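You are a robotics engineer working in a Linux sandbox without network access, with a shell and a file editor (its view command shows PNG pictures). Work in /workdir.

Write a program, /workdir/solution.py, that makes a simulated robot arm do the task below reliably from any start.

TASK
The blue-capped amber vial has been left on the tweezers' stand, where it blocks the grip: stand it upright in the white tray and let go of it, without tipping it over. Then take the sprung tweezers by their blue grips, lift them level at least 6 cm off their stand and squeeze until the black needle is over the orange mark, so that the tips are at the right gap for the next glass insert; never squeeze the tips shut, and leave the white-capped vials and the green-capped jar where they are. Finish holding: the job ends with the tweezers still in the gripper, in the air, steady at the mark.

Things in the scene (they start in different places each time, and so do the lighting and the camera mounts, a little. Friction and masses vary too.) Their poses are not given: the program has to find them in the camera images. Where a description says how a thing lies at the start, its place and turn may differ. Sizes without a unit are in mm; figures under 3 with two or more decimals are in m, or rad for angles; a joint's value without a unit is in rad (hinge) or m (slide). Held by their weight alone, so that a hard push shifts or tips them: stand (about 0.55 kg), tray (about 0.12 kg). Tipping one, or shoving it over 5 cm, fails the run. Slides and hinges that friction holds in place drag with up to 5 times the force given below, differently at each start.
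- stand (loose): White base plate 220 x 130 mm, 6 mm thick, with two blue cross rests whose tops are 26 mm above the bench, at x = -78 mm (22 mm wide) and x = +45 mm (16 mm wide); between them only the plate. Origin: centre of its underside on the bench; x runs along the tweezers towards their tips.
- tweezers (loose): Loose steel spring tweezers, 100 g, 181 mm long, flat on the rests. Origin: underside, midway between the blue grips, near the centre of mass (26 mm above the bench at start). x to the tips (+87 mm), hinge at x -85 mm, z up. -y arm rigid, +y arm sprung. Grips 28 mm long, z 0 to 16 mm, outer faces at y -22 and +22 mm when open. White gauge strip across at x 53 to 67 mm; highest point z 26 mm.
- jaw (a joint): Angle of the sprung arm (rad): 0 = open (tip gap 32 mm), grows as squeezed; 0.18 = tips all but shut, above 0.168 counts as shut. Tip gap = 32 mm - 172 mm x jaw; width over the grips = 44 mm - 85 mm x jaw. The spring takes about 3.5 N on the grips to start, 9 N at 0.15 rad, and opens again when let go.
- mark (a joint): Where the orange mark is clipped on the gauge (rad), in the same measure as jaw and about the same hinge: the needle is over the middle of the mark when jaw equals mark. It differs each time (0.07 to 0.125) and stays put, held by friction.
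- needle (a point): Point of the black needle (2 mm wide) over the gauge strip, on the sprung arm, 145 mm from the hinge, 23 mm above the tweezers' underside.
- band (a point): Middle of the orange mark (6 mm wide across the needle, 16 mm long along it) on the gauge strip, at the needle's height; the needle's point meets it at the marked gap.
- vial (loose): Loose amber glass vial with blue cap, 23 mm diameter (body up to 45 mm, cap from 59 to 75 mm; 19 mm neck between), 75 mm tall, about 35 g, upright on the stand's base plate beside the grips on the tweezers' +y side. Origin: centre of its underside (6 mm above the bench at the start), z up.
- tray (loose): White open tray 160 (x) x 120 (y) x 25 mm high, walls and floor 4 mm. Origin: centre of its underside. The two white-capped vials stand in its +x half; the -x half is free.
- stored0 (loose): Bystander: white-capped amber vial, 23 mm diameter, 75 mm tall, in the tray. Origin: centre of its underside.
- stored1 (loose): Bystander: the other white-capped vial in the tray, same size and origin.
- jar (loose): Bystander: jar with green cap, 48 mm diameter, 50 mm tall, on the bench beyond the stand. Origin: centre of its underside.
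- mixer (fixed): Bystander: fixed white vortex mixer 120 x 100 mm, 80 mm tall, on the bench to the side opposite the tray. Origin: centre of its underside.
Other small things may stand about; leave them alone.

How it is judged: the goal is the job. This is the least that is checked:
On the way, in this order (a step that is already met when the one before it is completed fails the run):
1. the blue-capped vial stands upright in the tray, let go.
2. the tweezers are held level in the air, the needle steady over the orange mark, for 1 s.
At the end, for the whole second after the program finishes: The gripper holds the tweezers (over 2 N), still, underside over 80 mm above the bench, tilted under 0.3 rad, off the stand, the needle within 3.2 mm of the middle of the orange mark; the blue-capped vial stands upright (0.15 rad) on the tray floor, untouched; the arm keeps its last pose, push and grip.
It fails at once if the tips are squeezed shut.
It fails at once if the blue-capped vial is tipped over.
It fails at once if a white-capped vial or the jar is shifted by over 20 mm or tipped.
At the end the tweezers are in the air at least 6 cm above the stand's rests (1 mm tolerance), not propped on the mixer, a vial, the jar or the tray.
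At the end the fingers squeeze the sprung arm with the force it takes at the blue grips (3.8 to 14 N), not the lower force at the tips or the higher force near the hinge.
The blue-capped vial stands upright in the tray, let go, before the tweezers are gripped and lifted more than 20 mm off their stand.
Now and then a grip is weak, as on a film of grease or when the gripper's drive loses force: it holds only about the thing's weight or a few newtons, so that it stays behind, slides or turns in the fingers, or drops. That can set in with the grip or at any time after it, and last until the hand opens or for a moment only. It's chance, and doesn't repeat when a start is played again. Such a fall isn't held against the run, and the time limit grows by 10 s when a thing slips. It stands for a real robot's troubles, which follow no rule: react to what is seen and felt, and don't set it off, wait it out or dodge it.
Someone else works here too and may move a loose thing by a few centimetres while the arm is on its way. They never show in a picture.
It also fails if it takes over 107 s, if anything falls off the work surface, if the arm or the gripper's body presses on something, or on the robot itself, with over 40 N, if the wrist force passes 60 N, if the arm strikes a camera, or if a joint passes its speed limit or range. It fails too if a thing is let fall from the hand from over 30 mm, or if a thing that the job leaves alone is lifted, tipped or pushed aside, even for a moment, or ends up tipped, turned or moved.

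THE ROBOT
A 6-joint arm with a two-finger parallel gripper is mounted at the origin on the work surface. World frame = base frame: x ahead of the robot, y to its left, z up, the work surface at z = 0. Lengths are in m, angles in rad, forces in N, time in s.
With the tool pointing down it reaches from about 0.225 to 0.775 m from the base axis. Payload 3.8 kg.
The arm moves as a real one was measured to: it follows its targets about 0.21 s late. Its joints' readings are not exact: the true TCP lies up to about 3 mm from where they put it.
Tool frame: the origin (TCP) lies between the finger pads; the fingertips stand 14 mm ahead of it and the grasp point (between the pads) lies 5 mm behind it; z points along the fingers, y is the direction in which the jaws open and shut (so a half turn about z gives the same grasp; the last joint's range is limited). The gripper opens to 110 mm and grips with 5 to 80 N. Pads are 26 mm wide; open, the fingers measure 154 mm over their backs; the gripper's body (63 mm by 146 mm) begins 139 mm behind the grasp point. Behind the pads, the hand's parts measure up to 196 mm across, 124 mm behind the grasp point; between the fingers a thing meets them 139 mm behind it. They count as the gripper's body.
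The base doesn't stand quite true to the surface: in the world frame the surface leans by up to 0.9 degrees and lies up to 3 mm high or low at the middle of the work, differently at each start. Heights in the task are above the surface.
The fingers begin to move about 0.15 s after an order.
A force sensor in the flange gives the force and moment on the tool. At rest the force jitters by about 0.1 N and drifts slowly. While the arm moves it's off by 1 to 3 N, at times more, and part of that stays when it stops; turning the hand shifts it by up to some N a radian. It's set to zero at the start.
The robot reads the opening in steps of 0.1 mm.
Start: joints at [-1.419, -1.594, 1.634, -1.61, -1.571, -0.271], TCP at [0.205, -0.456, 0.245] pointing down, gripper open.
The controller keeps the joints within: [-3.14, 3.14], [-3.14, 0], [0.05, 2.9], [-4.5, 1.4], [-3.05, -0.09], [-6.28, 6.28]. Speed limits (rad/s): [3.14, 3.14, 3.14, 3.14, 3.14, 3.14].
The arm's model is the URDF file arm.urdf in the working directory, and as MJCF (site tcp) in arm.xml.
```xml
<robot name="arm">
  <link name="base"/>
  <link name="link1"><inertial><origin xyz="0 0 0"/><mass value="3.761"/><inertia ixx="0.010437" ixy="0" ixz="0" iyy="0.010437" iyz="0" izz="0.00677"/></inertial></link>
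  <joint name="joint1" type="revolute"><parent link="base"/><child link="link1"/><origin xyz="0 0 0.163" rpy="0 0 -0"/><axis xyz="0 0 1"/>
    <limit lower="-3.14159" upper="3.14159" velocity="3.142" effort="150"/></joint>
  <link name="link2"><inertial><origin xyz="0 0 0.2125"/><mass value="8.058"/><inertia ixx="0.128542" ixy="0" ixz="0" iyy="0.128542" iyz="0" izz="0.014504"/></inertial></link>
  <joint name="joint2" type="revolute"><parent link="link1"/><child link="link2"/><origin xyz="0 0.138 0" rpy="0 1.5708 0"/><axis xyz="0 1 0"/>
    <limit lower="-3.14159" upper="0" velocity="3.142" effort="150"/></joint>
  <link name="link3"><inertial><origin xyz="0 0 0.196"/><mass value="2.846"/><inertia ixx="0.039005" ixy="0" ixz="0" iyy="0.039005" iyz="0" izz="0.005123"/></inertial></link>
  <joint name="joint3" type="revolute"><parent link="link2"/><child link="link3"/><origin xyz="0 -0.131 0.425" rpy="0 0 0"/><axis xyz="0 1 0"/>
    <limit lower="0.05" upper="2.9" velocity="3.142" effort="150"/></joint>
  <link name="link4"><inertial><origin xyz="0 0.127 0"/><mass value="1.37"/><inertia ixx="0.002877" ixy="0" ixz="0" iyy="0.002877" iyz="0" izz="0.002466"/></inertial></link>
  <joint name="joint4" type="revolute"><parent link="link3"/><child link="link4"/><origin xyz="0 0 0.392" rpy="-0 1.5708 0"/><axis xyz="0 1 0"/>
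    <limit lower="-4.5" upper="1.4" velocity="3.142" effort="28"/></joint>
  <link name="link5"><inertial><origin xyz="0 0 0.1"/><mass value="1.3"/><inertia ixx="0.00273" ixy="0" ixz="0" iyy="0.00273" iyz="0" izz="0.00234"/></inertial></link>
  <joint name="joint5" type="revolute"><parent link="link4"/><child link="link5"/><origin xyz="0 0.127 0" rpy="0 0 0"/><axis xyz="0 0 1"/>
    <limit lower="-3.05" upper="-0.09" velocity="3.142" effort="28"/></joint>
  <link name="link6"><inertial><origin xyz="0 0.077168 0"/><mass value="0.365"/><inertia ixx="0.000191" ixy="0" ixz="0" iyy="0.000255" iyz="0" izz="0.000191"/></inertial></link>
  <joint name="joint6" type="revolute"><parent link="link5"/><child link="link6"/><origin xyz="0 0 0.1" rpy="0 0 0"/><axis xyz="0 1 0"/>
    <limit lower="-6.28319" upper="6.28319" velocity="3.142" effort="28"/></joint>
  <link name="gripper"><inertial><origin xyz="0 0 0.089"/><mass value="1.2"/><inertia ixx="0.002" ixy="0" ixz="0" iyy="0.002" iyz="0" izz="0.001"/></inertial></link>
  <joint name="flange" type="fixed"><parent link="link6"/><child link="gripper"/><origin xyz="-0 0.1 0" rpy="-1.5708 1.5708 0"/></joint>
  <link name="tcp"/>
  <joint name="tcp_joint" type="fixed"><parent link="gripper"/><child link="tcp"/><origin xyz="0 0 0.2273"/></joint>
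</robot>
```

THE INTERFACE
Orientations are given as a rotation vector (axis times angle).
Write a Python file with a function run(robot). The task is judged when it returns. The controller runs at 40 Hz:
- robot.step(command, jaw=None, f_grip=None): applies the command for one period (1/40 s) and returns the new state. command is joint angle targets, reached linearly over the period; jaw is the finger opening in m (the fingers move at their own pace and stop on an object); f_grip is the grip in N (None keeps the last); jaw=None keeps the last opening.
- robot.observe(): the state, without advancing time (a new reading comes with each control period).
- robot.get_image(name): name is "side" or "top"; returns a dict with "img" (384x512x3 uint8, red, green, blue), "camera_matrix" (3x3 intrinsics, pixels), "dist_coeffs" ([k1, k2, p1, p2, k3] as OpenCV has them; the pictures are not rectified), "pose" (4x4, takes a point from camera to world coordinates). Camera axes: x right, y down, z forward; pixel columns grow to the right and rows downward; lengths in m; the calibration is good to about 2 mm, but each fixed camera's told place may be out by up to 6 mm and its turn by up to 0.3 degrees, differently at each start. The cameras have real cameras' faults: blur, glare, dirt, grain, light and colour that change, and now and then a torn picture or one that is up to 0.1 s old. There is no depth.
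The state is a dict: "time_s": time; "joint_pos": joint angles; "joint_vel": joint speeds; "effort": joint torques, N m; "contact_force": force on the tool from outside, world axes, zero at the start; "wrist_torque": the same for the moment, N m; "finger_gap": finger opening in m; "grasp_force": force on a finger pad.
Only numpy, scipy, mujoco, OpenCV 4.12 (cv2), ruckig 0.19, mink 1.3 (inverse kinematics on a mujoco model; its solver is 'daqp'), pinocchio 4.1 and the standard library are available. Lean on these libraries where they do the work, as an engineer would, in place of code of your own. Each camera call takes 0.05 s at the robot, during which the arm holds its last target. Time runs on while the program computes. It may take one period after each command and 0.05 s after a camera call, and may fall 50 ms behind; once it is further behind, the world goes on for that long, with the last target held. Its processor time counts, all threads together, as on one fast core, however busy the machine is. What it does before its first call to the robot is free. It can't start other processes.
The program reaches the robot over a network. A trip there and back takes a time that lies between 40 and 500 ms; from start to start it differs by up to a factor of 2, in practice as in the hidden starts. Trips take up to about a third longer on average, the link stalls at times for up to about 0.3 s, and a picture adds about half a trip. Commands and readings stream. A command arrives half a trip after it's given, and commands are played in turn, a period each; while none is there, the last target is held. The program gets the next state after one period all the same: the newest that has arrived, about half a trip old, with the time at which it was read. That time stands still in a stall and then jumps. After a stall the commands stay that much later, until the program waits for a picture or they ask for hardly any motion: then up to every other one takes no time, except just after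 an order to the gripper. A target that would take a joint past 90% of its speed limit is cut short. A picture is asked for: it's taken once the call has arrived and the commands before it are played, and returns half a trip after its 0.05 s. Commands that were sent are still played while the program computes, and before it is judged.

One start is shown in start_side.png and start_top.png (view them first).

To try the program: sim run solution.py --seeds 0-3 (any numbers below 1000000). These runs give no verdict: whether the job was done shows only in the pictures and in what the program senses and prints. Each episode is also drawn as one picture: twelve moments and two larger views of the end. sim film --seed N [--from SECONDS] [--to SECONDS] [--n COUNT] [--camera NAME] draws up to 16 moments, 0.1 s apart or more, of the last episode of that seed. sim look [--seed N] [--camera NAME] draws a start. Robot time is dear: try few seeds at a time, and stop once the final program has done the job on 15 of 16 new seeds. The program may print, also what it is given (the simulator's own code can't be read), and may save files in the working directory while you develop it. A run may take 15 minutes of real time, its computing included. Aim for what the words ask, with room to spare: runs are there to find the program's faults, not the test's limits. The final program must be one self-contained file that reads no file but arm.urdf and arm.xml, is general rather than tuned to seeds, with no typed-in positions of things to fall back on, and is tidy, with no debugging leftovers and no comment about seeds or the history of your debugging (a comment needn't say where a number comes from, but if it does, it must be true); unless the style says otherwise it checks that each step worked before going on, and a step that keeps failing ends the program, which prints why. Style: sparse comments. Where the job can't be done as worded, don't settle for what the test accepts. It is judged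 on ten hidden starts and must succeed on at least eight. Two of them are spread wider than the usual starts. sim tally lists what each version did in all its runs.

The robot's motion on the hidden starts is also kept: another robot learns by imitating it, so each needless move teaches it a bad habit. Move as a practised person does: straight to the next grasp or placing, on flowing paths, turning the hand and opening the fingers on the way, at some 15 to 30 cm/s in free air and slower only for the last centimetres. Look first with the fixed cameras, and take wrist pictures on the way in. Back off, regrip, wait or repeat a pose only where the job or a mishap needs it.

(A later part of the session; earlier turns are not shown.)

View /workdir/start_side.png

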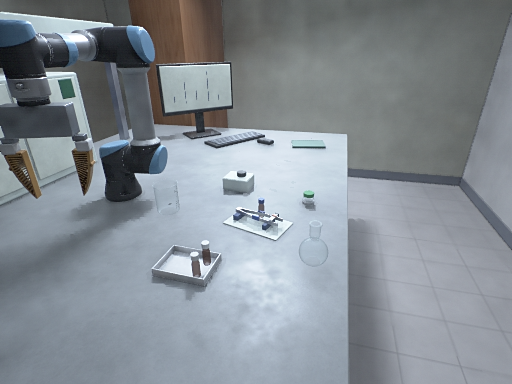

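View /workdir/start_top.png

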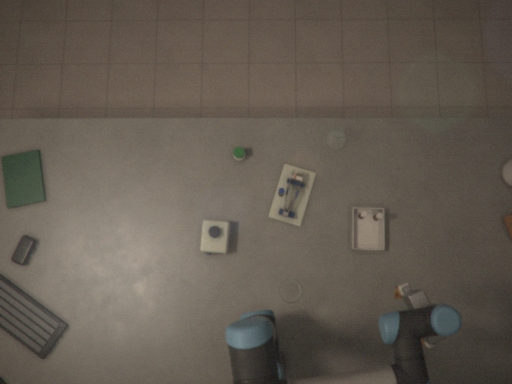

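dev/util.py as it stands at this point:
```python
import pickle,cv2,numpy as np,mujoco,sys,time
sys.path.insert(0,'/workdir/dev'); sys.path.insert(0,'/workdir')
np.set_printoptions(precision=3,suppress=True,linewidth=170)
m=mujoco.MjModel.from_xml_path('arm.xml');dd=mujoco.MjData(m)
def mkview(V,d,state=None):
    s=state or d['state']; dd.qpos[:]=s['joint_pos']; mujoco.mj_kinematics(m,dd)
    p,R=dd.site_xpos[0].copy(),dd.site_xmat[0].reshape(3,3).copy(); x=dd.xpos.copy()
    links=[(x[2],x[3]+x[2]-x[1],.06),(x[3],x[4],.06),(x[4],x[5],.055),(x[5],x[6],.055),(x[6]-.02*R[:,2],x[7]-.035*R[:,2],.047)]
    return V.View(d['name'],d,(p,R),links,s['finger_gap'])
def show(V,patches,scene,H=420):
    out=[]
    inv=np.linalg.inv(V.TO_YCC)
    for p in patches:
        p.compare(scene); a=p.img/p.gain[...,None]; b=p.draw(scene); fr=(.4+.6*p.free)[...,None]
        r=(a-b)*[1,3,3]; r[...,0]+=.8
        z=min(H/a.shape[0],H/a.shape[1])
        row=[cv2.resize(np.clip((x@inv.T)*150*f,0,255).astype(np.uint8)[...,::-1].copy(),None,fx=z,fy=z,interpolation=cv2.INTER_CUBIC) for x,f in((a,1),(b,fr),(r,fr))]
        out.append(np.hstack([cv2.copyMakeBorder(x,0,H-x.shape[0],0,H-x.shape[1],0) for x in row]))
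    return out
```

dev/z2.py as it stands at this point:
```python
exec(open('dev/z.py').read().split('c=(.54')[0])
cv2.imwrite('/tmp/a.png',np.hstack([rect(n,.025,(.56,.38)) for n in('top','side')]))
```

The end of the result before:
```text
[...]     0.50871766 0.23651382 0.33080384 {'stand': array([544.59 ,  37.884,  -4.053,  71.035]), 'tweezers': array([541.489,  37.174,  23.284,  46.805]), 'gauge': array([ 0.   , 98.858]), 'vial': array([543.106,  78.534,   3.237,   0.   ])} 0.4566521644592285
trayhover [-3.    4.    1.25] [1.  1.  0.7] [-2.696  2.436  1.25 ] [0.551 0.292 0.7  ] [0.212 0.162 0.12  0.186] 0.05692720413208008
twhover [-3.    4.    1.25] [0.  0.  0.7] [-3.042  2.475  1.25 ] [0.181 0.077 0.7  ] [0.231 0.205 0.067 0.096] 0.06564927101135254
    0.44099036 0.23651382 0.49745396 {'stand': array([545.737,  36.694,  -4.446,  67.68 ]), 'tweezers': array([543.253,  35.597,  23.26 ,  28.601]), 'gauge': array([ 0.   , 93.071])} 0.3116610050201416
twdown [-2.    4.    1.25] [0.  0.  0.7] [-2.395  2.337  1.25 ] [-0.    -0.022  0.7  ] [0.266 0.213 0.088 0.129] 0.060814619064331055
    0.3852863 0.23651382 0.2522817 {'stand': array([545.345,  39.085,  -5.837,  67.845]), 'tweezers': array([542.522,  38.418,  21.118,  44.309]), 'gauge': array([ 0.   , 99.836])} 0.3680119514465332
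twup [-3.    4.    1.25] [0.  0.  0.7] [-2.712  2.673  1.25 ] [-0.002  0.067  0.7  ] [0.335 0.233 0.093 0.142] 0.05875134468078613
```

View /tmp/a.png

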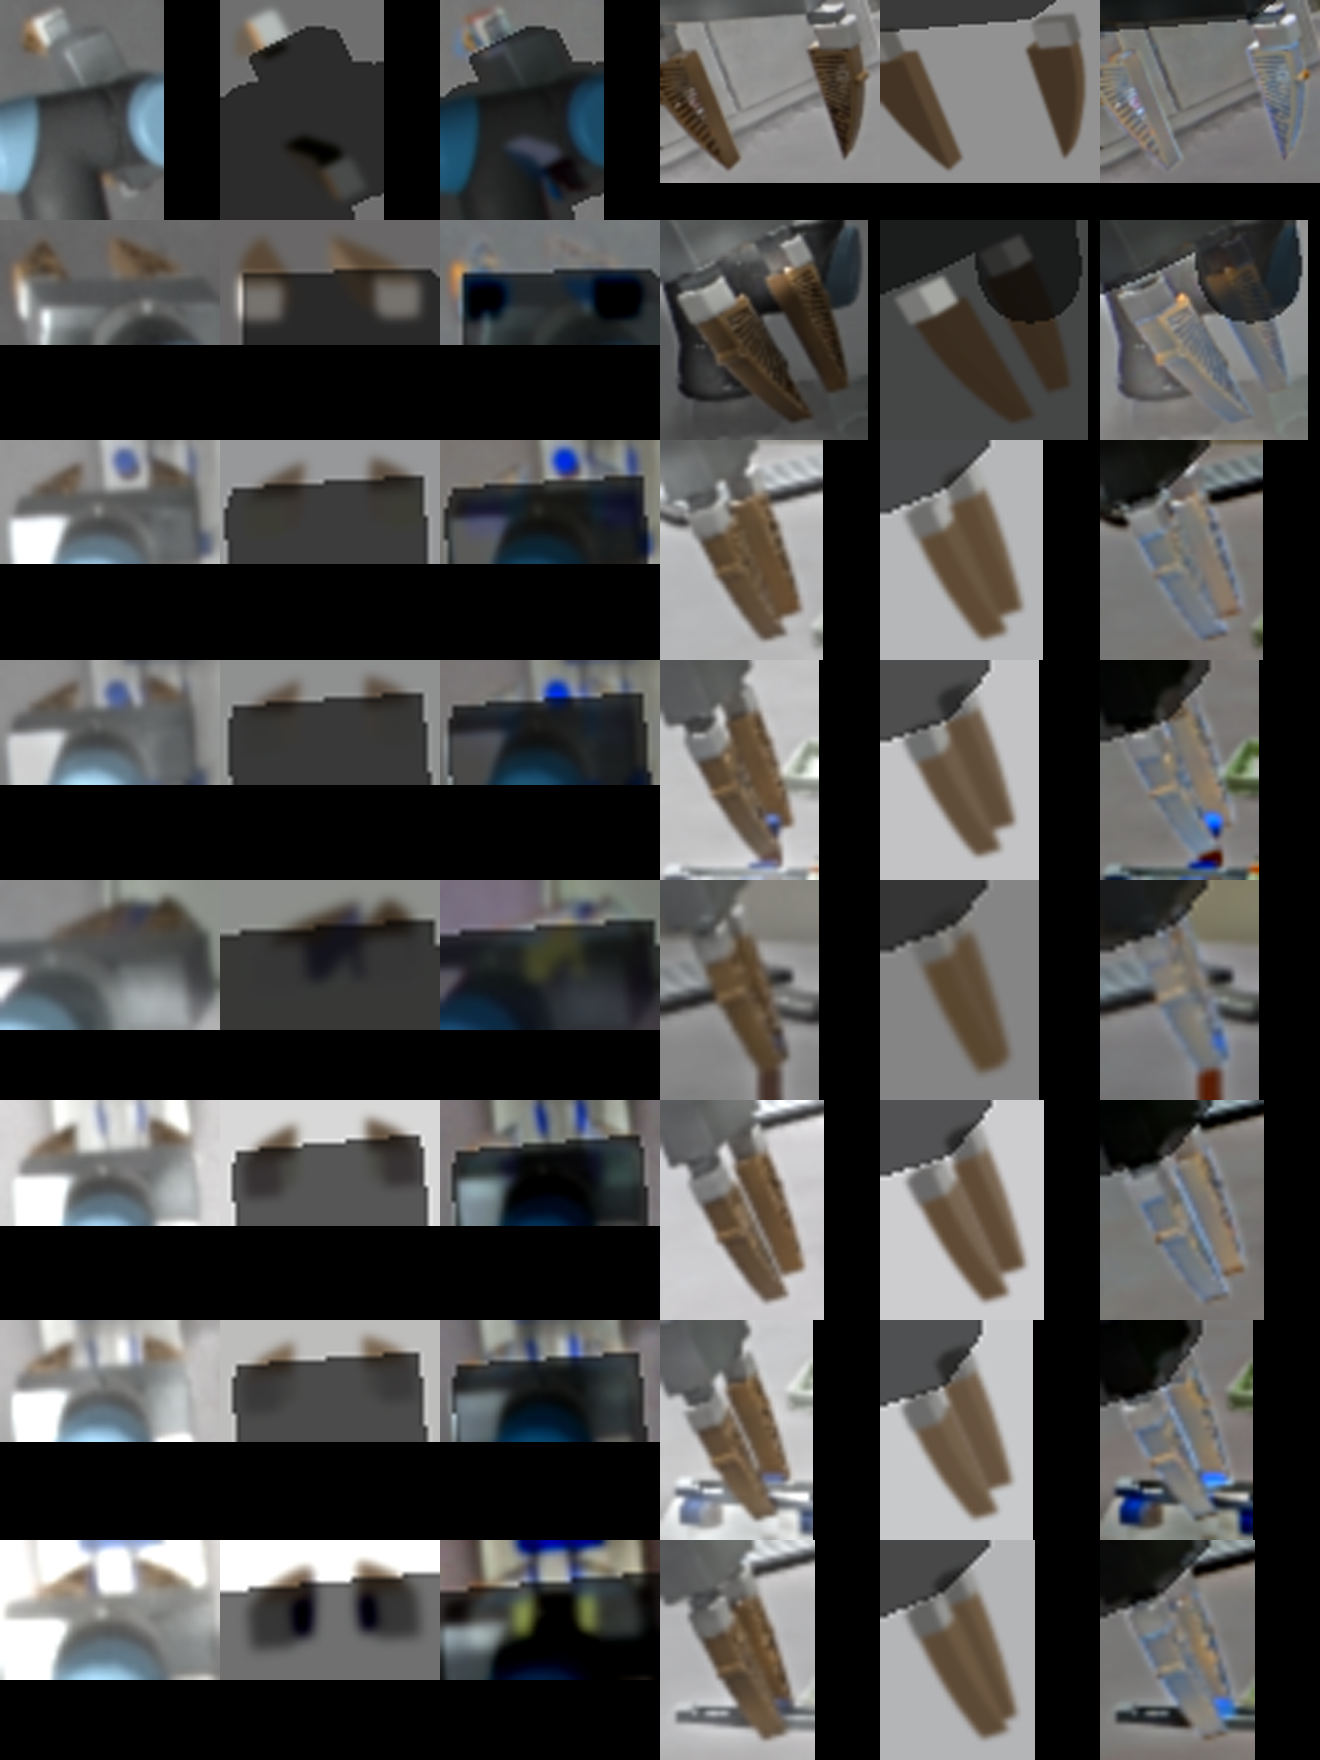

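```bash
cd /workdir; cat > dev/job.py <<'E'


# ---------------------------------------------------------------- arm

DT = 1 / 40
FREE_AIR, NEAR, CREEP = .28, .10, .007
GRASP_POINT = np.array([0, 0, -5 * MM])


class Failure(Exception):
    pass


def along(pose):
    """Direction of the fingers for a hand pose (x, y, z, heading, lean), as a change of that pose."""
    heading, lean = pose[3:]
    return np.array([np.sin(lean) * np.cos(heading), np.sin(lean) * np.sin(heading), -np.cos(lean), 0, 0])


def at_height(pose, z):
    return np.r_[pose[:2], z, pose[3:]]


class Arm:
    def __init__(self, robot):
        self.model = mujoco.MjModel.from_xml_path('arm.xml')
        self.data = mujoco.MjData(self.model)
        self.ik = mink.Configuration(self.model)
        self.task = mink.FrameTask('tcp', 'site', position_cost=1, orientation_cost=.3)
        self.limits = [mink.ConfigurationLimit(self.model)]
        self.robot, self.state = robot, robot.observe()
        self.ik.update(np.array(self.state['joint_pos']))
        R = self.tcp()[1]
        self.pose = np.r_[self.grasp_point(), np.arctan2(-R[1, 0], -R[0, 0]), 0]
        self.jaw = self.gap

    @property
    def gap(self):
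        return self.state['finger_gap']

    @property
    def pinch(self):
        return self.state['grasp_force']

    @property
    def push(self):
        return self.state['contact_force'][2]

    def tcp(self):
        self.data.qpos[:] = self.state['joint_pos']
        mujoco.mj_kinematics(self.model, self.data)
        return self.data.site_xpos[0].copy(), self.data.site_xmat[0].reshape(3, 3).copy()

    def grasp_point(self):
        p, R = self.tcp()
        return p + R @ GRASP_POINT

    def step(self, pose=None, jaw=None):
        if pose is not None:
            R = Rotation.from_euler('ZY', [pose[3], np.pi - pose[4]]).as_matrix()
            self.task.set_target(mink.SE3.from_rotation_and_translation(mink.SO3.from_matrix(R), pose[:3] - R @ GRASP_POINT))
            for _ in range(2):
                self.ik.integrate_inplace(mink.solve_ik(self.ik, [self.task], 1, 'daqp', 1e-5, limits=self.limits), 1)
            self.pose = np.array(pose)
        if jaw == self.jaw:
            jaw = None
        self.jaw = self.jaw if jaw is None else jaw
        self.state = self.robot.step(self.ik.q, jaw, GRIP_FORCE)

    def wait(self, seconds, until=None):
        for _ in range(round(seconds / DT)):
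            if until and until():
                return True
            self.step()
        return False

    def move(self, *legs, jaw=None, abort=None):
        """Flows through (pose, speed) legs, setting the fingers on the way. False if aborted."""
        poses = np.array([self.pose] + [pose for pose, _ in legs])
        lengths = np.linalg.norm(np.diff(poses, axis=0) * (1, 1, 1, .2, .2), axis=1)
        times = np.r_[0, np.cumsum(lengths / [speed for _, speed in legs] + 1e-6)]
        window = np.hanning(21)[1:-1]
        ticks = np.arange(1 - len(window), times[-1] / DT + len(window)) * DT
        path = np.array([np.interp(ticks, times, column) for column in poses.T]).T
        i, stop = len(window), len(path)
        while i < stop:
            i += 1
            self.step(window @ path[i - len(window):i] / window.sum(), jaw)
            if abort and abort():
                path[i:], stop, abort = path[i - 1], min(stop, i + len(window)), None
                legs = None
        return legs is not None

    def fingers(self, gap, speed):
        for jaw in np.linspace(self.jaw, gap, int(abs(gap - self.jaw) / speed / DT) + 2)[1:]:
            self.step(jaw=jaw)

    def fingers_stopped(self, below):
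        """Waits until the fingers are reported at rest with a gap under the given one."""
        trail = []

        def stopped():
            trail.append((self.state['time_s'], self.gap))
            before = [gap for time, gap in trail if time < trail[-1][0] - .07]
            return self.gap < below and before and abs(before[-1] - self.gap) < .2 * MM
        return self.wait(1.5, stopped)

    def look(self, cameras=BOTH):
        views = []
        for name in cameras:
            shot = self.robot.get_image(name)
            self.state = self.robot.observe()
            tcp = self.tcp()
            x, axis = self.data.xpos, tcp[1][:, 2]
            links = [(x[2], x[3] + x[2] - x[1], .06), (x[3], x[4], .06), (x[4], x[5], .055), (x[5], x[6], .055),
                     (x[6] - .02 * axis, x[7] - .035 * axis, .047)]
            views.append(View(name, shot, tcp, links, self.gap))
        return views


# ---------------------------------------------------------------- the job

GRIP_FORCE = 20
VIAL_OPENING, TWEEZER_OPENING, TWEEZER_HOLD = 50 * MM, 64 * MM, 39.5 * MM
CAP_HEIGHT, CARRY_CLEARANCE, LIFT = 67 * MM, 90 * MM, 80 * MM
HOVER, SETTLE, TRIES = 70 * MM, .15, 4
ALL_ROUND = np.arange(-np.pi, np.pi, .1)
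LYING = (.008, .008, .003, .1, .008, .008)
STANDING = (.008, .008, .003, 0, 0, 0)
LENS = {'top': (1.5, 1.5, 0), 'side': (1.5, 1.5, 0)}


def gap_for(jaw):
    return (43.5 - 91 * jaw) * MM


class Job:
    def __init__(self, robot):
        self.arm = Arm(robot)
        self.scene = {'top': np.array([0, 0, 1.25]), 'side': np.array([0, 0, .7]), 'gauge': np.array([0, .0975])}
        self.readings = []

    def find(self, views, kind, centre, reach, yaws, cell, ignore=(), avoid=None):
        pose, score = search(views, self.scene, kind, centre, reach, yaws, cell, ignore, avoid)
        self.scene[kind] = pose
        print('  find', kind, '%.2f' % score, pose[:4])
        return score

    def look(self):
        self.arm.wait(SETTLE)
        return self.arm.look()

    def register(self, views):
        for view in views:
            align(view, self.scene)
        fit(views, self.scene, LENS, ['hand'], ['hand'], 3)

    def see_stand(self, views, vial):
        scene = self.scene
        self.find(views, 'stand', scene['stand'], .07, scene['stand'][3] + np.arange(-.4, .41, .05), .004, ['hand'])
        fit(views, scene, {'stand': LYING}, ['stand'], ['stand', 'hand'], 2)
        stand = scene['stand']
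        things, doubt = ['stand', 'tweezers'], {'stand': LYING, 'tweezers': LYING, 'gauge': (0, .02), **LENS}
        if vial:
            self.find(views, 'vial', stand[:3] + (0, 0, PLATE_TOP), .13, [0], .002, ['stand', 'hand'])
            things, doubt = things + ['vial'], {**doubt, 'vial': STANDING}
        self.find(views, 'tweezers', stand[:3] + (0, 0, REST_TOP), .05, stand[3] + np.arange(-.48, .5, .04), .002,
                  ['hand'] + things[::2])
        _, spread = fit(views, scene, doubt, things + ['hand'], things + ['hand'], 4)
        self.readings.append((scene['gauge'][1], spread['gauge', 1]))
        print('  stand', {k: (scene[k] * 1e3).round(1) for k in doubt}, spread['gauge', 1])

    def survey(self):
        views, scene = self.arm.look(), self.scene
        bench = np.array([.52, 0, 0])
        self.find(views[:1], 'stand', bench, (.3, .5), ALL_ROUND, .008)
        fit(views, scene, {'stand': LYING, **LENS}, ['stand'], ['stand'], 4)
        self.find(views, 'tray', bench, (.3, .6), ALL_ROUND, .007, avoid=(scene['stand'], .12))
        self.find(views, 'vial', scene['stand'][:3] + (0, 0, PLATE_TOP), .13, [0], .002, ['stand'])
        self.eye = views[0].eye

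    def hand_at(self, point, heading):
        """A hand pose that leans back far enough for the top camera to see past the gripper's body."""
        radial = np.arctan2(point[1], point[0])
        heading = radial + (heading - radial + np.pi / 2) % np.pi - np.pi / 2
        sight = point - self.eye
        lean = np.arctan2(sight[0] * np.cos(heading) + sight[1] * np.sin(heading), -sight[2])
        return np.r_[point, heading, np.clip(lean + .28, .25, .46)]

    def vial_grasp(self):
        return self.hand_at(self.scene['vial'][:3] + (0, 0, CAP_HEIGHT), self.scene['stand'][3])

    def tweezer_grasp(self):
        pose = self.scene['tweezers']
        return self.hand_at(pose[:3] + turn(pose) @ (-1.5 * MM, 0, 12 * MM), pose[3])

    def tray_spot(self):
        tray = self.scene['tray']
        return tray[:3] + turn(tray) @ (-32 * MM, 0, TRAY_FLOOR)

    def descend(self, grasp):
        self.arm.move((grasp - .045 * along(grasp), .15), (grasp, NEAR))

    def run(self):
        arm, scene = self.arm, self.scene
        self.survey()
        grasp = self.vial_grasp()
        hover = grasp - HOVER * along(grasp)
        arm.move((at_height(hover + .2 * (arm.pose - hover), hover[2] + .05), FREE_AIR), (hover, FREE_AIR), jaw=VIAL_OPENING)
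        views = self.look()
        self.register(views)
        self.see_stand(views, True)
        grasp = self.vial_grasp()
        self.descend(grasp)
        arm.fingers(12 * MM, .06)
        arm.fingers_stopped(30 * MM)
        print('vial grip', arm.gap, arm.pinch, arm.state['time_s'])
        z = CARRY_CLEARANCE + CAP_HEIGHT
        over = np.r_[self.tray_spot()[:2], z, grasp[3:]]
        arm.move((at_height(grasp, z), .2), (over, FREE_AIR))
        views = self.look()
        print('vial held', arm.gap, arm.pinch, arm.state['time_s'])
        scene['vial'] = np.r_[arm.grasp_point() - (0, 0, CAP_HEIGHT), 0, 0, 0]
        self.find(views, 'tray', scene['tray'], .07, scene['tray'][3] + np.arange(-.4, .41, .05), .003, ['hand', 'vial'])
        fit(views, scene, {'vial': (.003, .003, .006, 0, .1, .1), **LENS}, ['hand', 'vial'], ['hand', 'vial'], 4)
        fit(views, scene, {'tray': (.005, .005, .003, .05, 0, 0)}, ['tray'], ['tray', 'hand', 'vial'], 4)
        hang = scene['vial'][:3] - arm.grasp_point()
        print('  tray', scene['tray'] * 1e3, 'hang', hang * 1e3, scene['vial'][4:], scene['top'], scene['side'])
        place = np.r_[self.tray_spot() - hang, grasp[3:]]
        up = np.array([0, 0, 1., 0, 0])
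        rest = arm.push
        trail = []
        def touched():
            trail.append(arm.push)
            return np.mean(trail[-3:]) - rest > 3
        arm.move((place + .06 * up, .18), (place + .012 * up, .18), (place + .003 * up, .04))
        while not touched() and arm.pose[2] > place[2] - .012:
            arm.step(arm.pose - CREEP * DT * up)
        z = arm.grasp_point()[2]
        print('touch', (z - place[2]) * 1e3, (arm.pose[2] - place[2]) * 1e3, arm.state['time_s'])
        for pose in np.linspace(arm.pose, at_height(place, z), 5)[1:]:
            arm.step(pose)
        arm.fingers(VIAL_OPENING, .1)
        arm.wait(.1)
        scene['vial'][:3] = arm.pose[:3] + hang
        grasp = self.tweezer_grasp()
        hover = grasp - HOVER * along(grasp)
        clear = arm.pose - .07 * along(arm.pose)
        arm.move((clear, .2), (at_height(hover + .15 * (clear - hover), clear[2]), FREE_AIR), (hover, FREE_AIR), jaw=TWEEZER_OPENING)
        views = self.look()
        self.see_stand(views, False)
        grasp = self.tweezer_grasp()
        self.descend(grasp)
        arm.fingers(TWEEZER_HOLD, .05)
        arm.fingers_stopped(43 * MM)
        print('tweezer grip', arm.gap, arm.pinch, arm.state['time_s'])
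        arm.move((grasp + LIFT * up, .15))
        marks, spreads = np.array(self.readings).T
        mark = np.average(marks, weights=spreads ** -2)
        arm.fingers(gap_for(mark), .015)
        arm.wait(.2)
        views = self.look()
        print('mark', mark, arm.gap, arm.pinch, arm.state['time_s'])


def run(robot):
    try:
        Job(robot).run()
    except Failure as why:
        print('Stopped:', why)
E
cat > dev/rec.py <<'E'


import pickle, hashlib, traceback
class Rec:
    def __init__(s, robot): s.r=robot; s.log=[]; s.pics=[]; s.name=None
    def observe(s): return s.r.observe()
    def step(s,q,jaw=None,f=None):
        st=s.r.step(q,jaw,f); s.log.append(dict(st,q=np.array(q),jaw=jaw)); return st
    def get_image(s,n):
        d=s.r.get_image(n); s.pics.append(dict(d,name=n,state=s.r.observe(),i=len(s.log)))
        if not s.name: s.name=hashlib.md5(np.array(d['pose']).tobytes()).hexdigest()[:4]; print('ID',s.name)
        return d
CLOSEUP=__CLOSEUP__
def run(robot):
    np.set_printoptions(precision=3,suppress=True,linewidth=200)
    r=Rec(robot); job=Job(r)
    try:
        job.run()
        a=job.arm; n=len(r.pics); print('done',a.state['time_s'])
        if CLOSEUP:
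            lean=a.pose[4]-.25
            a.move((at_height(a.pose,.22),.25),(np.array([.58,-.60,.25,-.9,lean]),.35)); a.wait(.4); a.look(('side',)); r.pics[-1]['close']=True
    except Failure as why: print('Stopped:',why)
    except Exception: print(traceback.format_exc())
    pickle.dump((r.log,r.pics),open('data/run_%s_%s.pkl'%(r.name,'__TAG__'),'wb'))
E
cat > dev/mk.sh <<'E'
#!/bin/bash
# usage: mk.sh tag closeup
(echo "import mink, mujoco"; cat dev/vis.py dev/job.py; sed "s/__TAG__/$1/; s/__CLOSEUP__/$2/" dev/rec.py) > dev/try.py
E
chmod +x dev/mk.sh; dev/mk.sh a True; sim run dev/try.py --seeds 0-2
```

```text
seed 0: ran (27.29 s, 0.47 s of it while the program computed)
  peaks (forces smoothed over 0.04 s; joint_speed as a share of its limit): {'wrist_N': 18.17, 'joint_speed': 0.37}
  printed:
    ID db2e
      find stand 0.39 [ 0.64   0.08   0.    -0.442]
      find tray 0.63 [ 0.499 -0.266  0.    -0.042]
      find vial 0.43 [0.606 0.058 0.005 0.   ]
      find stand 0.32 [ 0.644  0.084 -0.001 -0.488]
      find vial 0.42 [0.603 0.059 0.006 0.   ]
      find tweezers 0.29 [ 0.647  0.081  0.026 -0.404]
      stand {'stand': array([ 639.8,   82.5,   -1.6, -446. ,    4.6,   -5.7]), 'tweezers': array([ 644.7,   83.4,   25.9, -408.6,   -0.2,    7.5]), 'gauge': array([  0. , 103.3]), 'top': array([ -147.4, -1112.5,  1250. ]), 'side': array([ -323.4, -1006.8,   700. ]), 'vial': array([600. ,  61.5,   6.6,   0. ,   0. ,   0. ])} 0.0058427006153089385
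    vial grip 0.019995 19.97591307692346 7.2833
    vial held 0.019995 19.97598956222646 10.6083
      find tray 0.59 [ 0.493 -0.26   0.    -0.042]
      tray [ 495.815 -264.937   -0.908  -51.279    0.       0.   ] hang [ -1.616   1.432 -67.435] [0.028 0.05 ] [-1.035 -0.242  1.25 ] [-0.782 -1.473  0.7  ]
    touch -0.8217279975351877 -4.874999999999755 12.9083
      find stand 0.33 [ 0.64   0.078 -0.002 -0.396]
      find tweezers 0.29 [ 0.649  0.08   0.024 -0.44 ]
      stand {'stand': array([ 639.1,   83.5,   -3.2, -435. ,    6.8,   -1.2]), 'tweezers': array([ 644.6,   85.2,   24.5, -418.1,   -2.7,   11.1]), 'gauge': array([  0. , 104.5]), 'top': array([  142.7, -1262.3,  1250. ]), 'side': array([ -355.6, -1164.1,   700. ])} 0.005680485641549121
    tweezer grip 0.039603 5.301802187750582 19.275
    mark 0.10391741767633632 0.034185 7.337434085384302 22.05
    done 22.05
seed 1: ran (25.29 s, 0.43 s of it while the program computed)
  peaks (forces smoothed over 0.04 s; joint_speed as a share of its limit): {'wrist_N': 15.15, 'joint_speed': 0.43}
  printed:
    ID 8817
      find stand 0.57 [0.536 0.048 0.    0.058]
      find tray 0.71 [ 0.555  0.399  0.    -0.042]
      find vial 0.52 [0.544 0.082 0.006 0.   ]
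      find stand 0.51 [0.546 0.04  0.    0.081]
      find vial 0.56 [0.544 0.081 0.007 0.   ]
      find tweezers 0.26 [0.544 0.037 0.027 0.111]
      stand {'stand': array([544.8,  40.1,  -1.4,  73.6,   5.8, -14.5]), 'tweezers': array([542.2,  38.8,  22.7,  55.6,   4.8,   9.6]), 'gauge': array([ 0. , 98.1]), 'top': array([-2118.5,  2074. ,  1250. ]), 'side': array([-159.3,  -41.1,  700. ]), 'vial': array([542.8,  80.7,   4.5,   0. ,   0. ,   0. ])} 0.003122636457938213
    vial grip 0.019995 19.922573510539223 6.9583
    vial held 0.019995 19.92180484749497 9.95
      find tray 0.65 [0.558 0.393 0.    0.008]
      tray [558.195 391.668  -3.518  -8.417   0.      0.   ] hang [ -1.04   -1.557 -64.689] [-0.003 -0.051] [-2.379  1.938  1.25 ] [0.53  0.104 0.7  ]
    touch 3.123165878176404 -0.4999999999998894 11.6833
      find stand 0.26 [ 0.545  0.036 -0.001  0.074]
      find tweezers 0.35 [ 0.541  0.04   0.021 -0.011]
      stand {'stand': array([545.8,  34.7,  -3.7,  54.9,   2.1,   0.1]), 'tweezers': array([542.2,  34.3,  24.2,  43.1,   8.8,  24.1]), 'gauge': array([ 0. , 98.5]), 'top': array([-3527.4,  2523.1,  1250. ]), 'side': array([147.4,  71.3, 700. ])} 0.004469992922667932
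    tweezer grip 0.039603 5.2015355511230155 17.6917
    mark 0.09820367066730584 0.034700999999999996 6.93553994723743 20.2583
    done 20.2583
seed 2: ran (28.07 s, 0.42 s of it while the program computed)
  peaks (forces smoothed over 0.04 s; joint_speed as a share of its limit): {'wrist_N': 17.24, 'joint_speed': 0.44}
  printed:
    ID cccb
      find stand 0.59 [ 0.552  0.072  0.    -0.342]
      find tray 0.65 [ 0.674 -0.252  0.     0.058]
      find vial 0.57 [0.557 0.118 0.002 0.   ]
      find stand 0.59 [ 0.545  0.07  -0.004 -0.298]
      find vial 0.60 [0.551 0.115 0.002 0.   ]
      find tweezers 0.27 [ 0.545  0.069  0.022 -0.328]
      stand {'stand': array([ 543.2,   69.3,   -5.3, -288.7,    3.8,   17.4]), 'tweezers': array([ 545. ,   71.6,   20.7, -360. ,   -4.1,    3. ]), 'gauge': array([  0. , 102.2]), 'top': array([  388.3, -1757.7,  1250. ]), 'side': array([ 464.1, -677.7,  700. ]), 'vial': array([549.8, 112. ,   2.6,   0. ,   0. ,   0. ])} 0.004967179382564686
    vial grip 0.019995 19.944126638332023 7.7167
    vial held 0.018576 19.92591957568152 11.2
      find tray 0.45 [ 0.671 -0.261  0.     0.058]
      tray [ 667.159 -266.284   -2.279   59.208    0.       0.   ] hang [ -0.647  -0.697 -65.011] [0.018 0.042] [-0.639 -0.755  1.25 ] [ 0.818 -0.866  0.7  ]
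    touch -0.5638648384763273 -4.874999999999782 13.5167
      find stand 0.49 [ 0.547  0.065 -0.005 -0.289]
      find tweezers 0.37 [ 0.546  0.069  0.02  -0.372]
      stand {'stand': array([ 542.4,   69.6,   -5.8, -290.9,    2.2,   12.5]), 'tweezers': array([ 543.9,   71.9,   21. , -349.2,   -1.4,   12.6]), 'gauge': array([  0. , 106.3]), 'top': array([  441.3, -1980.2,  1250. ]), 'side': array([ 601.9, -609.6,  700. ])} 0.00431475919064252
    tweezer grip 0.039603 5.309625283734931 20.0
    mark 0.10452785559400031 0.034185 7.33244536586426 22.825
    done 22.825
seed 0 drawn, picture: /workdir/pics/film_6_0.png
seed 1 drawn, picture: /workdir/pics/film_6_1.png
seed 2 drawn, picture: /workdir/pics/film_6_2.png
3 run
```

```bash
cd /workdir; cat > dev/cu.py <<'E'
from util import *
import glob
def crop(d,h,z,off=0.):
    dd.qpos[:]=d['state']['joint_pos']; mujoco.mj_kinematics(m,dd); R=dd.site_xmat[0].reshape(3,3); f=-R[:,0]*[1,1,0]; f/=np.linalg.norm(f)
    P=np.linalg.inv(d['pose']); p=d['camera_matrix']@(P[:3,:3]@(dd.site_xpos[0]+off*f)+P[:3,3]); c=p[:2]/p[2]
    im=cv2.getRectSubPix(d['img'],(2*h,2*h),tuple(np.round(c)+.5))[...,::-1]
    return cv2.resize(im,(z,z),interpolation=cv2.INTER_CUBIC)
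def grid(ims,n):
    ims=ims+[ims[0]*0]*(-len(ims)%n); return np.vstack([np.hstack(ims[i:i+n]) for i in range(0,len(ims),n)])
if __name__=='__main__':
  ims=[]
  for f in sorted(glob.glob('data/run_*_%s.pkl'%sys.argv[1])):
    log,pics=pickle.load(open(f,'rb'))
    held=[p for p in pics if not p.get('close')]
    row=[crop([p for p in held if p['name']==n][-1],20,300,.04) for n in('top','side')]+[crop(pics[-1],20,300,.055)]
    cv2.putText(row[0],f[9:13],(5,20),0,.7,(0,0,255),2); ims+=row
  cv2.imwrite('/tmp/a.png',grid(ims,6))
E
python dev/cu.py a
```

View /tmp/a.png

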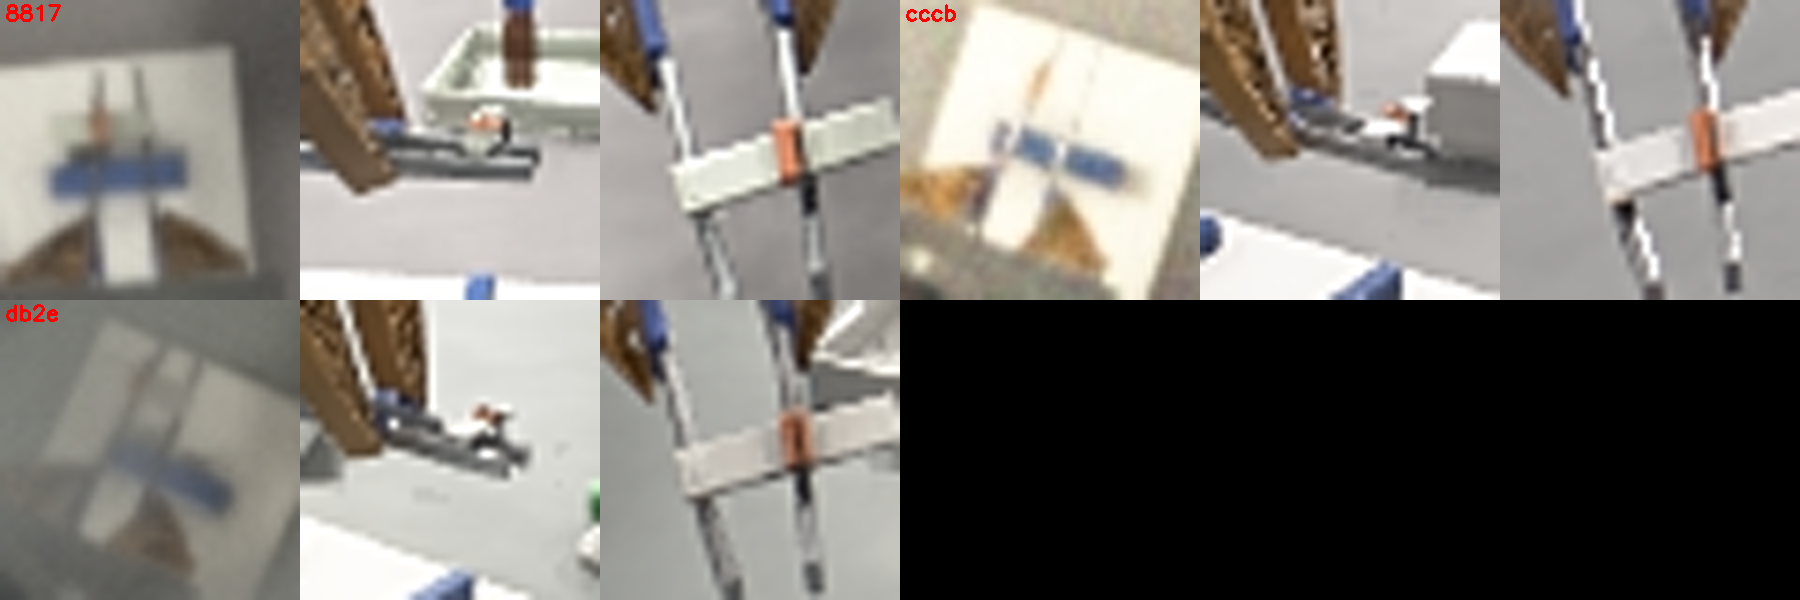

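```bash
cd /workdir; cat > dev/lg.py <<'E'
from util import *
log,pics=pickle.load(open(sys.argv[1],'rb')); a,b,k=float(sys.argv[2]),float(sys.argv[3]),int(sys.argv[4])
def fk(q): dd.qpos[:]=q; mujoco.mj_kinematics(m,dd); return dd.site_xpos[0]*1e3
for s in [s for s in log if a<s['time_s']<b][::k]:
    print('%.2f'%s['time_s'],fk(s['q']).round(1),fk(s['joint_pos']).round(1),s['contact_force'].round(1),s['wrist_torque'].round(2),s['jaw'] and round(s['jaw']*1e3,1),'%.1f %.1f'%(s['finger_gap']*1e3,s['grasp_force']))
E
python dev/lg.py data/run_cccb_a.pkl 5.5 14.5 4; sim tally
```

View /workdir/pics/film_6_2.png

```text
5.51 [532.9 125.5 128.8] [532.9 125.5 128.9] [0.2 1.  1. ] [0.31 0.99 0.  ] None 50.1 0.0
5.60 [533.2 124.6 126.6] [532.9 125.5 128.9] [0.4 1.1 0.8] [0.32 0.97 0.  ] None 50.1 0.0
5.70 [534.  121.9 119.9] [532.9 125.5 128.9] [0.4 1.  1.1] [0.29 0.98 0.01] None 50.1 0.0
5.81 [535.7 118.4 109.5] [532.9 125.5 128.9] [0.3 1.1 1. ] [0.3  0.97 0.  ] None 50.1 0.0
5.92 [538.6 115.8  98.8] [532.9 125.5 128.9] [0.1 1.2 1.1] [0.31 0.97 0.01] None 50.1 0.0
6.01 [542.  114.3  89.2] [533.  125.3 128.5] [0.  1.5 1.2] [0.32 0.98 0.01] None 50.1 0.0
6.08 [545.7 113.2  80. ] [533.2 124.9 127.4] [-0.4  1.7  1.5] [0.34 0.96 0.03] None 50.1 0.0
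6.20 [548.8 112.3  72. ] [534.  122.6 121.5] [0.4 1.5 1.1] [0.31 0.97 0.02] None 50.1 0.0
6.29 [550.8 111.7  66.9] [535.4 120.2 114.1] [0.3 0.5 0.8] [ 0.3   1.   -0.01] None 50.1 0.0
6.42 [551.5 111.5  65.2] [538.3 117.1 102.3] [-0.6  1.7  0.4] [0.25 0.99 0.01] None 50.1 0.0
6.51 [551.6 111.5  65. ] [541.1 115.4  93.6] [-0.8  0.4  1.1] [0.3  0.99 0.01] None 50.1 0.0
6.62 [551.6 111.5  65. ] [544.6 113.9  83.7] [-0.8  0.9 -0.2] [0.27 0.99 0.02] 44.2 50.1 0.0
6.72 [551.6 111.5  65. ] [547.5 112.8  75.8] [ 0.7  1.6 -1. ] [0.27 0.98 0.02] 38.3 50.1 0.0
6.82 [551.6 111.5  65. ] [549.5 112.1  70.2] [0.6 1.5 0.8] [0.29 0.98 0.02] 32.5 50.1 0.0
6.92 [551.6 111.5  65. ] [550.7 111.8  67.3] [-0.2  1.4  0.6] [0.28 0.98 0.03] 26.6 50.1 0.0
7.02 [551.6 111.5  65. ] [551.2 111.6  65.9] [-0.4  1.   1.1] [0.3  0.99 0.03] 20.8 49.5 0.0
7.08 [551.6 111.5  65. ] [551.4 111.5  65.4] [-0.8  1.2  0.8] [0.29 0.97 0.02] 14.9 46.8 0.0
7.22 [551.6 111.5  65. ] [551.5 111.5  65.1] [-0.9  1.4  1. ] [0.29 0.97 0.02] None 39.3 0.0
7.32 [551.6 111.5  65. ] [551.6 111.5  65. ] [-1.4  1.2  0.9] [0.31 0.98 0.04] None 35.0 0.0
7.42 [551.6 111.5  65. ] [551.6 111.5  65. ] [-0.9  1.5  0.9] [0.3  0.98 0.05] None 29.5 0.0
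7.52 [551.6 111.5  65. ] [551.6 111.5  65. ] [-1.1  1.4  0.9] [0.28 0.98 0.03] None 23.7 0.0
7.59 [551.6 111.5  65. ] [551.6 111.5  65. ] [-1.2  1.4  1.1] [0.25 0.95 0.03] None 20.0 20.1
7.72 [551.6 111.5  65. ] [551.6 111.5  65. ] [-1.   1.5  0.9] [0.27 0.96 0.02] None 20.0 19.9
7.80 [551.6 111.5  65.5] [551.6 111.5  65. ] [-1.2  1.4  0.9] [0.28 1.   0.03] None 21.2 3.7
7.89 [551.6 111.5  70.1] [551.6 111.5  65. ] [-1.1  1.4  0.8] [0.29 0.97 0.03] None 21.3 3.1
8.02 [551.6 111.5  82. ] [551.6 111.5  65. ] [-1.3  1.4  0.9] [0.28 0.98 0.02] None 21.3 3.1
8.12 [551.6 111.5 100. ] [551.6 111.5  65. ] [-1.2  1.6  0.9] [0.31 0.98 0.03] None 21.3 3.1
8.19 [551.6 111.3 119.8] [551.6 111.5  65. ] [-0.9  1.6  0.7] [0.31 0.97 0.04] None 21.3 3.1
8.27 [552.5 107.8 137.2] [551.5 111.5  65.1] [-1.5  1.6  0.4] [0.3  1.03 0.03] None 21.3 3.1
8.42 [555.6  95.4 148.2] [551.4 111.5  68.7] [ 0.5  0.8 -1.2] [ 0.31  1.1  -0.  ] None 18.6 20.0
8.52 [561.2  73.5 152. ] [551.4 111.5  76.9] [-0.6  0.8 -1.2] [0.31 1.08 0.02] None 18.6 19.9
8.62 [567.9  46.9 152.4] [551.7 111.5  90.5] [-0.9  0.3 -1.4] [0.31 1.06 0.04] None 18.6 19.9
8.66 [574.7  19.7 152.4] [551.9 111.5  97.3] [ 0.2  1.9 -1.1] [0.33 1.05 0.02] None 18.6 19.9
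8.79 [581.6  -7.4 152.4] [552.7 109.6 120.4] [0.3 1.  1. ] [0.42 1.04 0.05] None 18.6 19.9
8.91 [588.4 -34.6 152.4] [554.9 101.  137. ] [-0.8  2.1  0.5] [0.48 1.03 0.09] None 18.6 19.9
9.02 [595.3 -61.7 152.4] [559.2  84.1 145.9] [-1.8  1.9  0.9] [0.46 1.02 0.07] None 18.6 19.9
9.09 [602.1 -88.9 152.4] [563.3  68.2 149. ] [-0.7  1.8  0.8] [0.38 1.02 0.04] None 18.6 19.9
9.22 [ 609.  -116.   152.4] [571.1  37.5 151.3] [ 0.3  1.5 -0.8] [0.35 1.03 0.03] None 18.6 19.9
9.32 [ 615.8 -143.2  152.4] [577.8  11.3 151.8] [-0.7  1.3  0.3] [0.32 1.02 0.03] None 18.6 19.9
9.42 [ 622.7 -170.3  152.4] [584.6 -15.4 152.1] [-0.7  1.5  0.3] [0.32 1.02 0.01] None 18.6 19.9
9.52 [ 629.5 -197.5  152.4] [591.4 -42.4 152.3] [-0.6  0.5 -0.5] [0.31 1.01 0.03] None 18.6 19.9
9.56 [ 636.  -223.4  152.4] [594.3 -53.6 152.3] [-0.   1.   0.4] [0.31 1.   0.01] None 18.6 19.9
9.62 [ 641.  -242.9  152.4] [598.3 -69.4 152.3] [-0.9  1.2 -0.1] [0.31 1.02 0.04] None 18.6 19.9
9.78 [ 643.4 -252.4  152.4] [ 609.7 -114.6  152.4] [-0.8  1.2 -0.1] [0.31 1.02 0.03] None 18.6 19.9
9.89 [ 643.9 -254.4  152.4] [ 617.1 -144.   152.5] [-0.1  0.1 -0.8] [ 0.18  0.95 -0.01] None 18.6 19.9
10.02 [ 643.9 -254.4  152.4] [ 623.5 -171.   152.4] [-1.4  2.5  0.6] [0.36 1.04 0.04] None 18.6 19.9
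10.09 [ 643.9 -254.4  152.4] [ 627.4 -186.4  152.4] [0.7 1.3 0. ] [0.36 1.03 0.04] None 18.6 19.9
11.35 [ 643.8 -254.6  151.9] [ 643.8 -254.4  152.3] [ 0.3  1.1 -0. ] [0.3  1.   0.01] None 18.6 19.9
11.46 [ 643.  -256.3  148.2] [ 643.8 -254.4  152.3] [ 0.1  1.2 -0.1] [0.3  1.02 0.01] None 18.6 19.9
11.57 [ 641.2 -260.3  138.5] [ 643.9 -254.4  152.3] [ 0.   1.  -0.2] [ 0.3   1.02 -0.  ] None 18.6 19.9
11.67 [ 639.1 -264.9  123.5] [ 643.8 -254.4  152.3] [ 0.2  1.  -0. ] [0.31 1.02 0.01] None 18.6 19.9
11.77 [ 638.  -267.4  106.3] [ 643.8 -254.4  152.3] [0.2 1.2 0.2] [0.31 1.   0.02] None 18.6 19.9
11.81 [ 637.7 -268.    89.7] [ 643.8 -254.5  152.1] [0.5 1.  0.3] [0.32 0.98 0.  ] None 18.6 19.9
11.97 [ 637.7 -268.    77.1] [ 643.3 -255.8  149.3] [0.3 1.8 1.3] [0.34 0.96 0.04] None 18.6 19.9
12.06 [ 637.7 -268.    70. ] [ 642.3 -258.3  143.3] [-0.2  1.3  0.6] [0.31 0.94 0.03] None 18.6 19.9
12.14 [ 637.7 -268.    66.7] [ 641.  -261.4  134.3] [-0.3  1.8  0.4] [0.28 0.97 0.01] None 18.6 19.9
12.25 [ 637.7 -268.    65.4] [ 639.5 -264.9  119. ] [0.3 0.8 0.1] [0.26 1.02 0.01] None 18.6 19.9
12.37 [ 637.7 -268.    65.1] [ 638.5 -267.   100.8] [-0.7  2.  -0.1] [0.28 1.03 0.01] None 18.6 19.9
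12.43 [ 637.7 -268.    64.8] [ 638.2 -267.5   91.3] [-0.5  1.1 -0.5] [0.3  1.04 0.02] None 18.6 19.9
12.51 [ 637.7 -268.    64.1] [ 637.9 -267.8   82.5] [ 0.5  0.6 -0.4] [0.31 1.06 0.  ] None 18.6 19.9
12.63 [ 637.7 -268.    63.4] [ 637.7 -267.9   72.7] [-0.9  0.3  0.3] [0.31 1.04 0.03] None 18.6 19.9
12.77 [ 637.7 -268.    62.7] [ 637.6 -268.    67.7] [-0.2  1.4  0.1] [0.33 1.03 0.03] None 18.6 19.9
12.87 [ 637.7 -268.    62. ] [ 637.6 -268.    66. ] [-0.8  1.3  0.8] [0.32 1.   0.01] None 18.6 19.9
12.93 [ 637.7 -268.    61.3] [ 637.6 -268.    65.4] [-0.6  0.6  0.4] [0.31 1.01 0.02] None 18.6 19.9
13.07 [ 637.7 -268.    60.6] [ 637.7 -268.    64.3] [ 0.   1.2 -0.1] [0.3  1.01 0.02] None 18.6 19.9
13.16 [ 637.7 -268.    59.9] [ 637.7 -268.    63.7] [-0.5  0.9  0.3] [0.31 1.   0.02] None 18.6 19.9
13.22 [ 637.7 -268.    59.2] [ 637.7 -268.    63.2] [-0.7  1.   0.3] [0.32 0.99 0.03] None 18.6 19.9
13.37 [ 637.7 -268.    58.5] [ 637.7 -268.    62.2] [-0.5  1.   0.4] [0.29 1.01 0.02] None 18.6 19.9
13.43 [ 637.7 -268.    57.8] [ 637.6 -268.    61.8] [-1.   0.6  0.9] [0.3  0.97 0.02] None 18.6 19.9
13.57 [ 637.7 -268.    58.3] [ 638.  -268.2   61.4] [-1.4  1.4  5.8] [0.19 0.49 0.03] None 18.6 20.0
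13.63 [ 637.7 -268.    61.5] [ 638.2 -268.3   61.3] [-0.6  1.4  7.8] [0.14 0.31 0.04] 14.4 18.6 20.0
13.77 [ 637.7 -268.    61.5] [ 638.5 -268.5   61.1] [-0.6  1.8 11. ] [ 0.04 -0.08  0.04] 23.9 18.6 20.1
13.87 [ 637.7 -268.    61.5] [ 638.7 -268.6   60.9] [-0.5  1.7 14.4] [-0.02 -0.39  0.05] 33.4 18.6 20.1
13.94 [ 637.7 -268.    61.5] [ 638.9 -268.7   60.7] [-0.7  1.9 16.7] [-0.07 -0.65  0.05] 42.9 18.6 20.1
14.06 [ 637.7 -268.    61.5] [ 638.9 -268.8   60.8] [-0.7  1.6 14. ] [-0.06 -0.36  0.04] None 18.6 20.1
14.17 [ 637.7 -268.    61.6] [ 638.3 -268.4   61.3] [0.4 1.4 6.5] [0.12 0.45 0.01] 64.0 18.6 20.0
14.24 [ 637.3 -267.9   62.6] [ 638.1 -268.3   61.5] [0.  1.5 3.5] [0.17 0.68 0.01] None 19.0 16.1
14.37 [ 635.  -267.2   68.4] [ 637.7 -268.1   61.4] [0.3 1.6 0.1] [0.28 0.98 0.03] None 27.9 0.0
14.47 [ 630.  -265.7   81.1] [ 637.7 -268.    61.5] [0.2 1.6 0.4] [0.27 0.97 0.01] None 37.2 0.0
version 1, dev/grab.py: 2 runs, on seeds 0-1; peak wrist force 0 N, highest fall 0 mm, largest shift of a thing to be left alone 0 mm
version 2, dev/explore.py: 1 runs, on seeds 1; peak wrist force 21 N, highest fall 0 mm, largest shift of a thing to be left alone 0 mm
version 3, dev/try.py: 3 runs, on seeds 0-2; peak wrist force 18 N, highest fall 0 mm, largest shift of a thing to be left alone 0 mm
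The program as it stands hasn't run.
```

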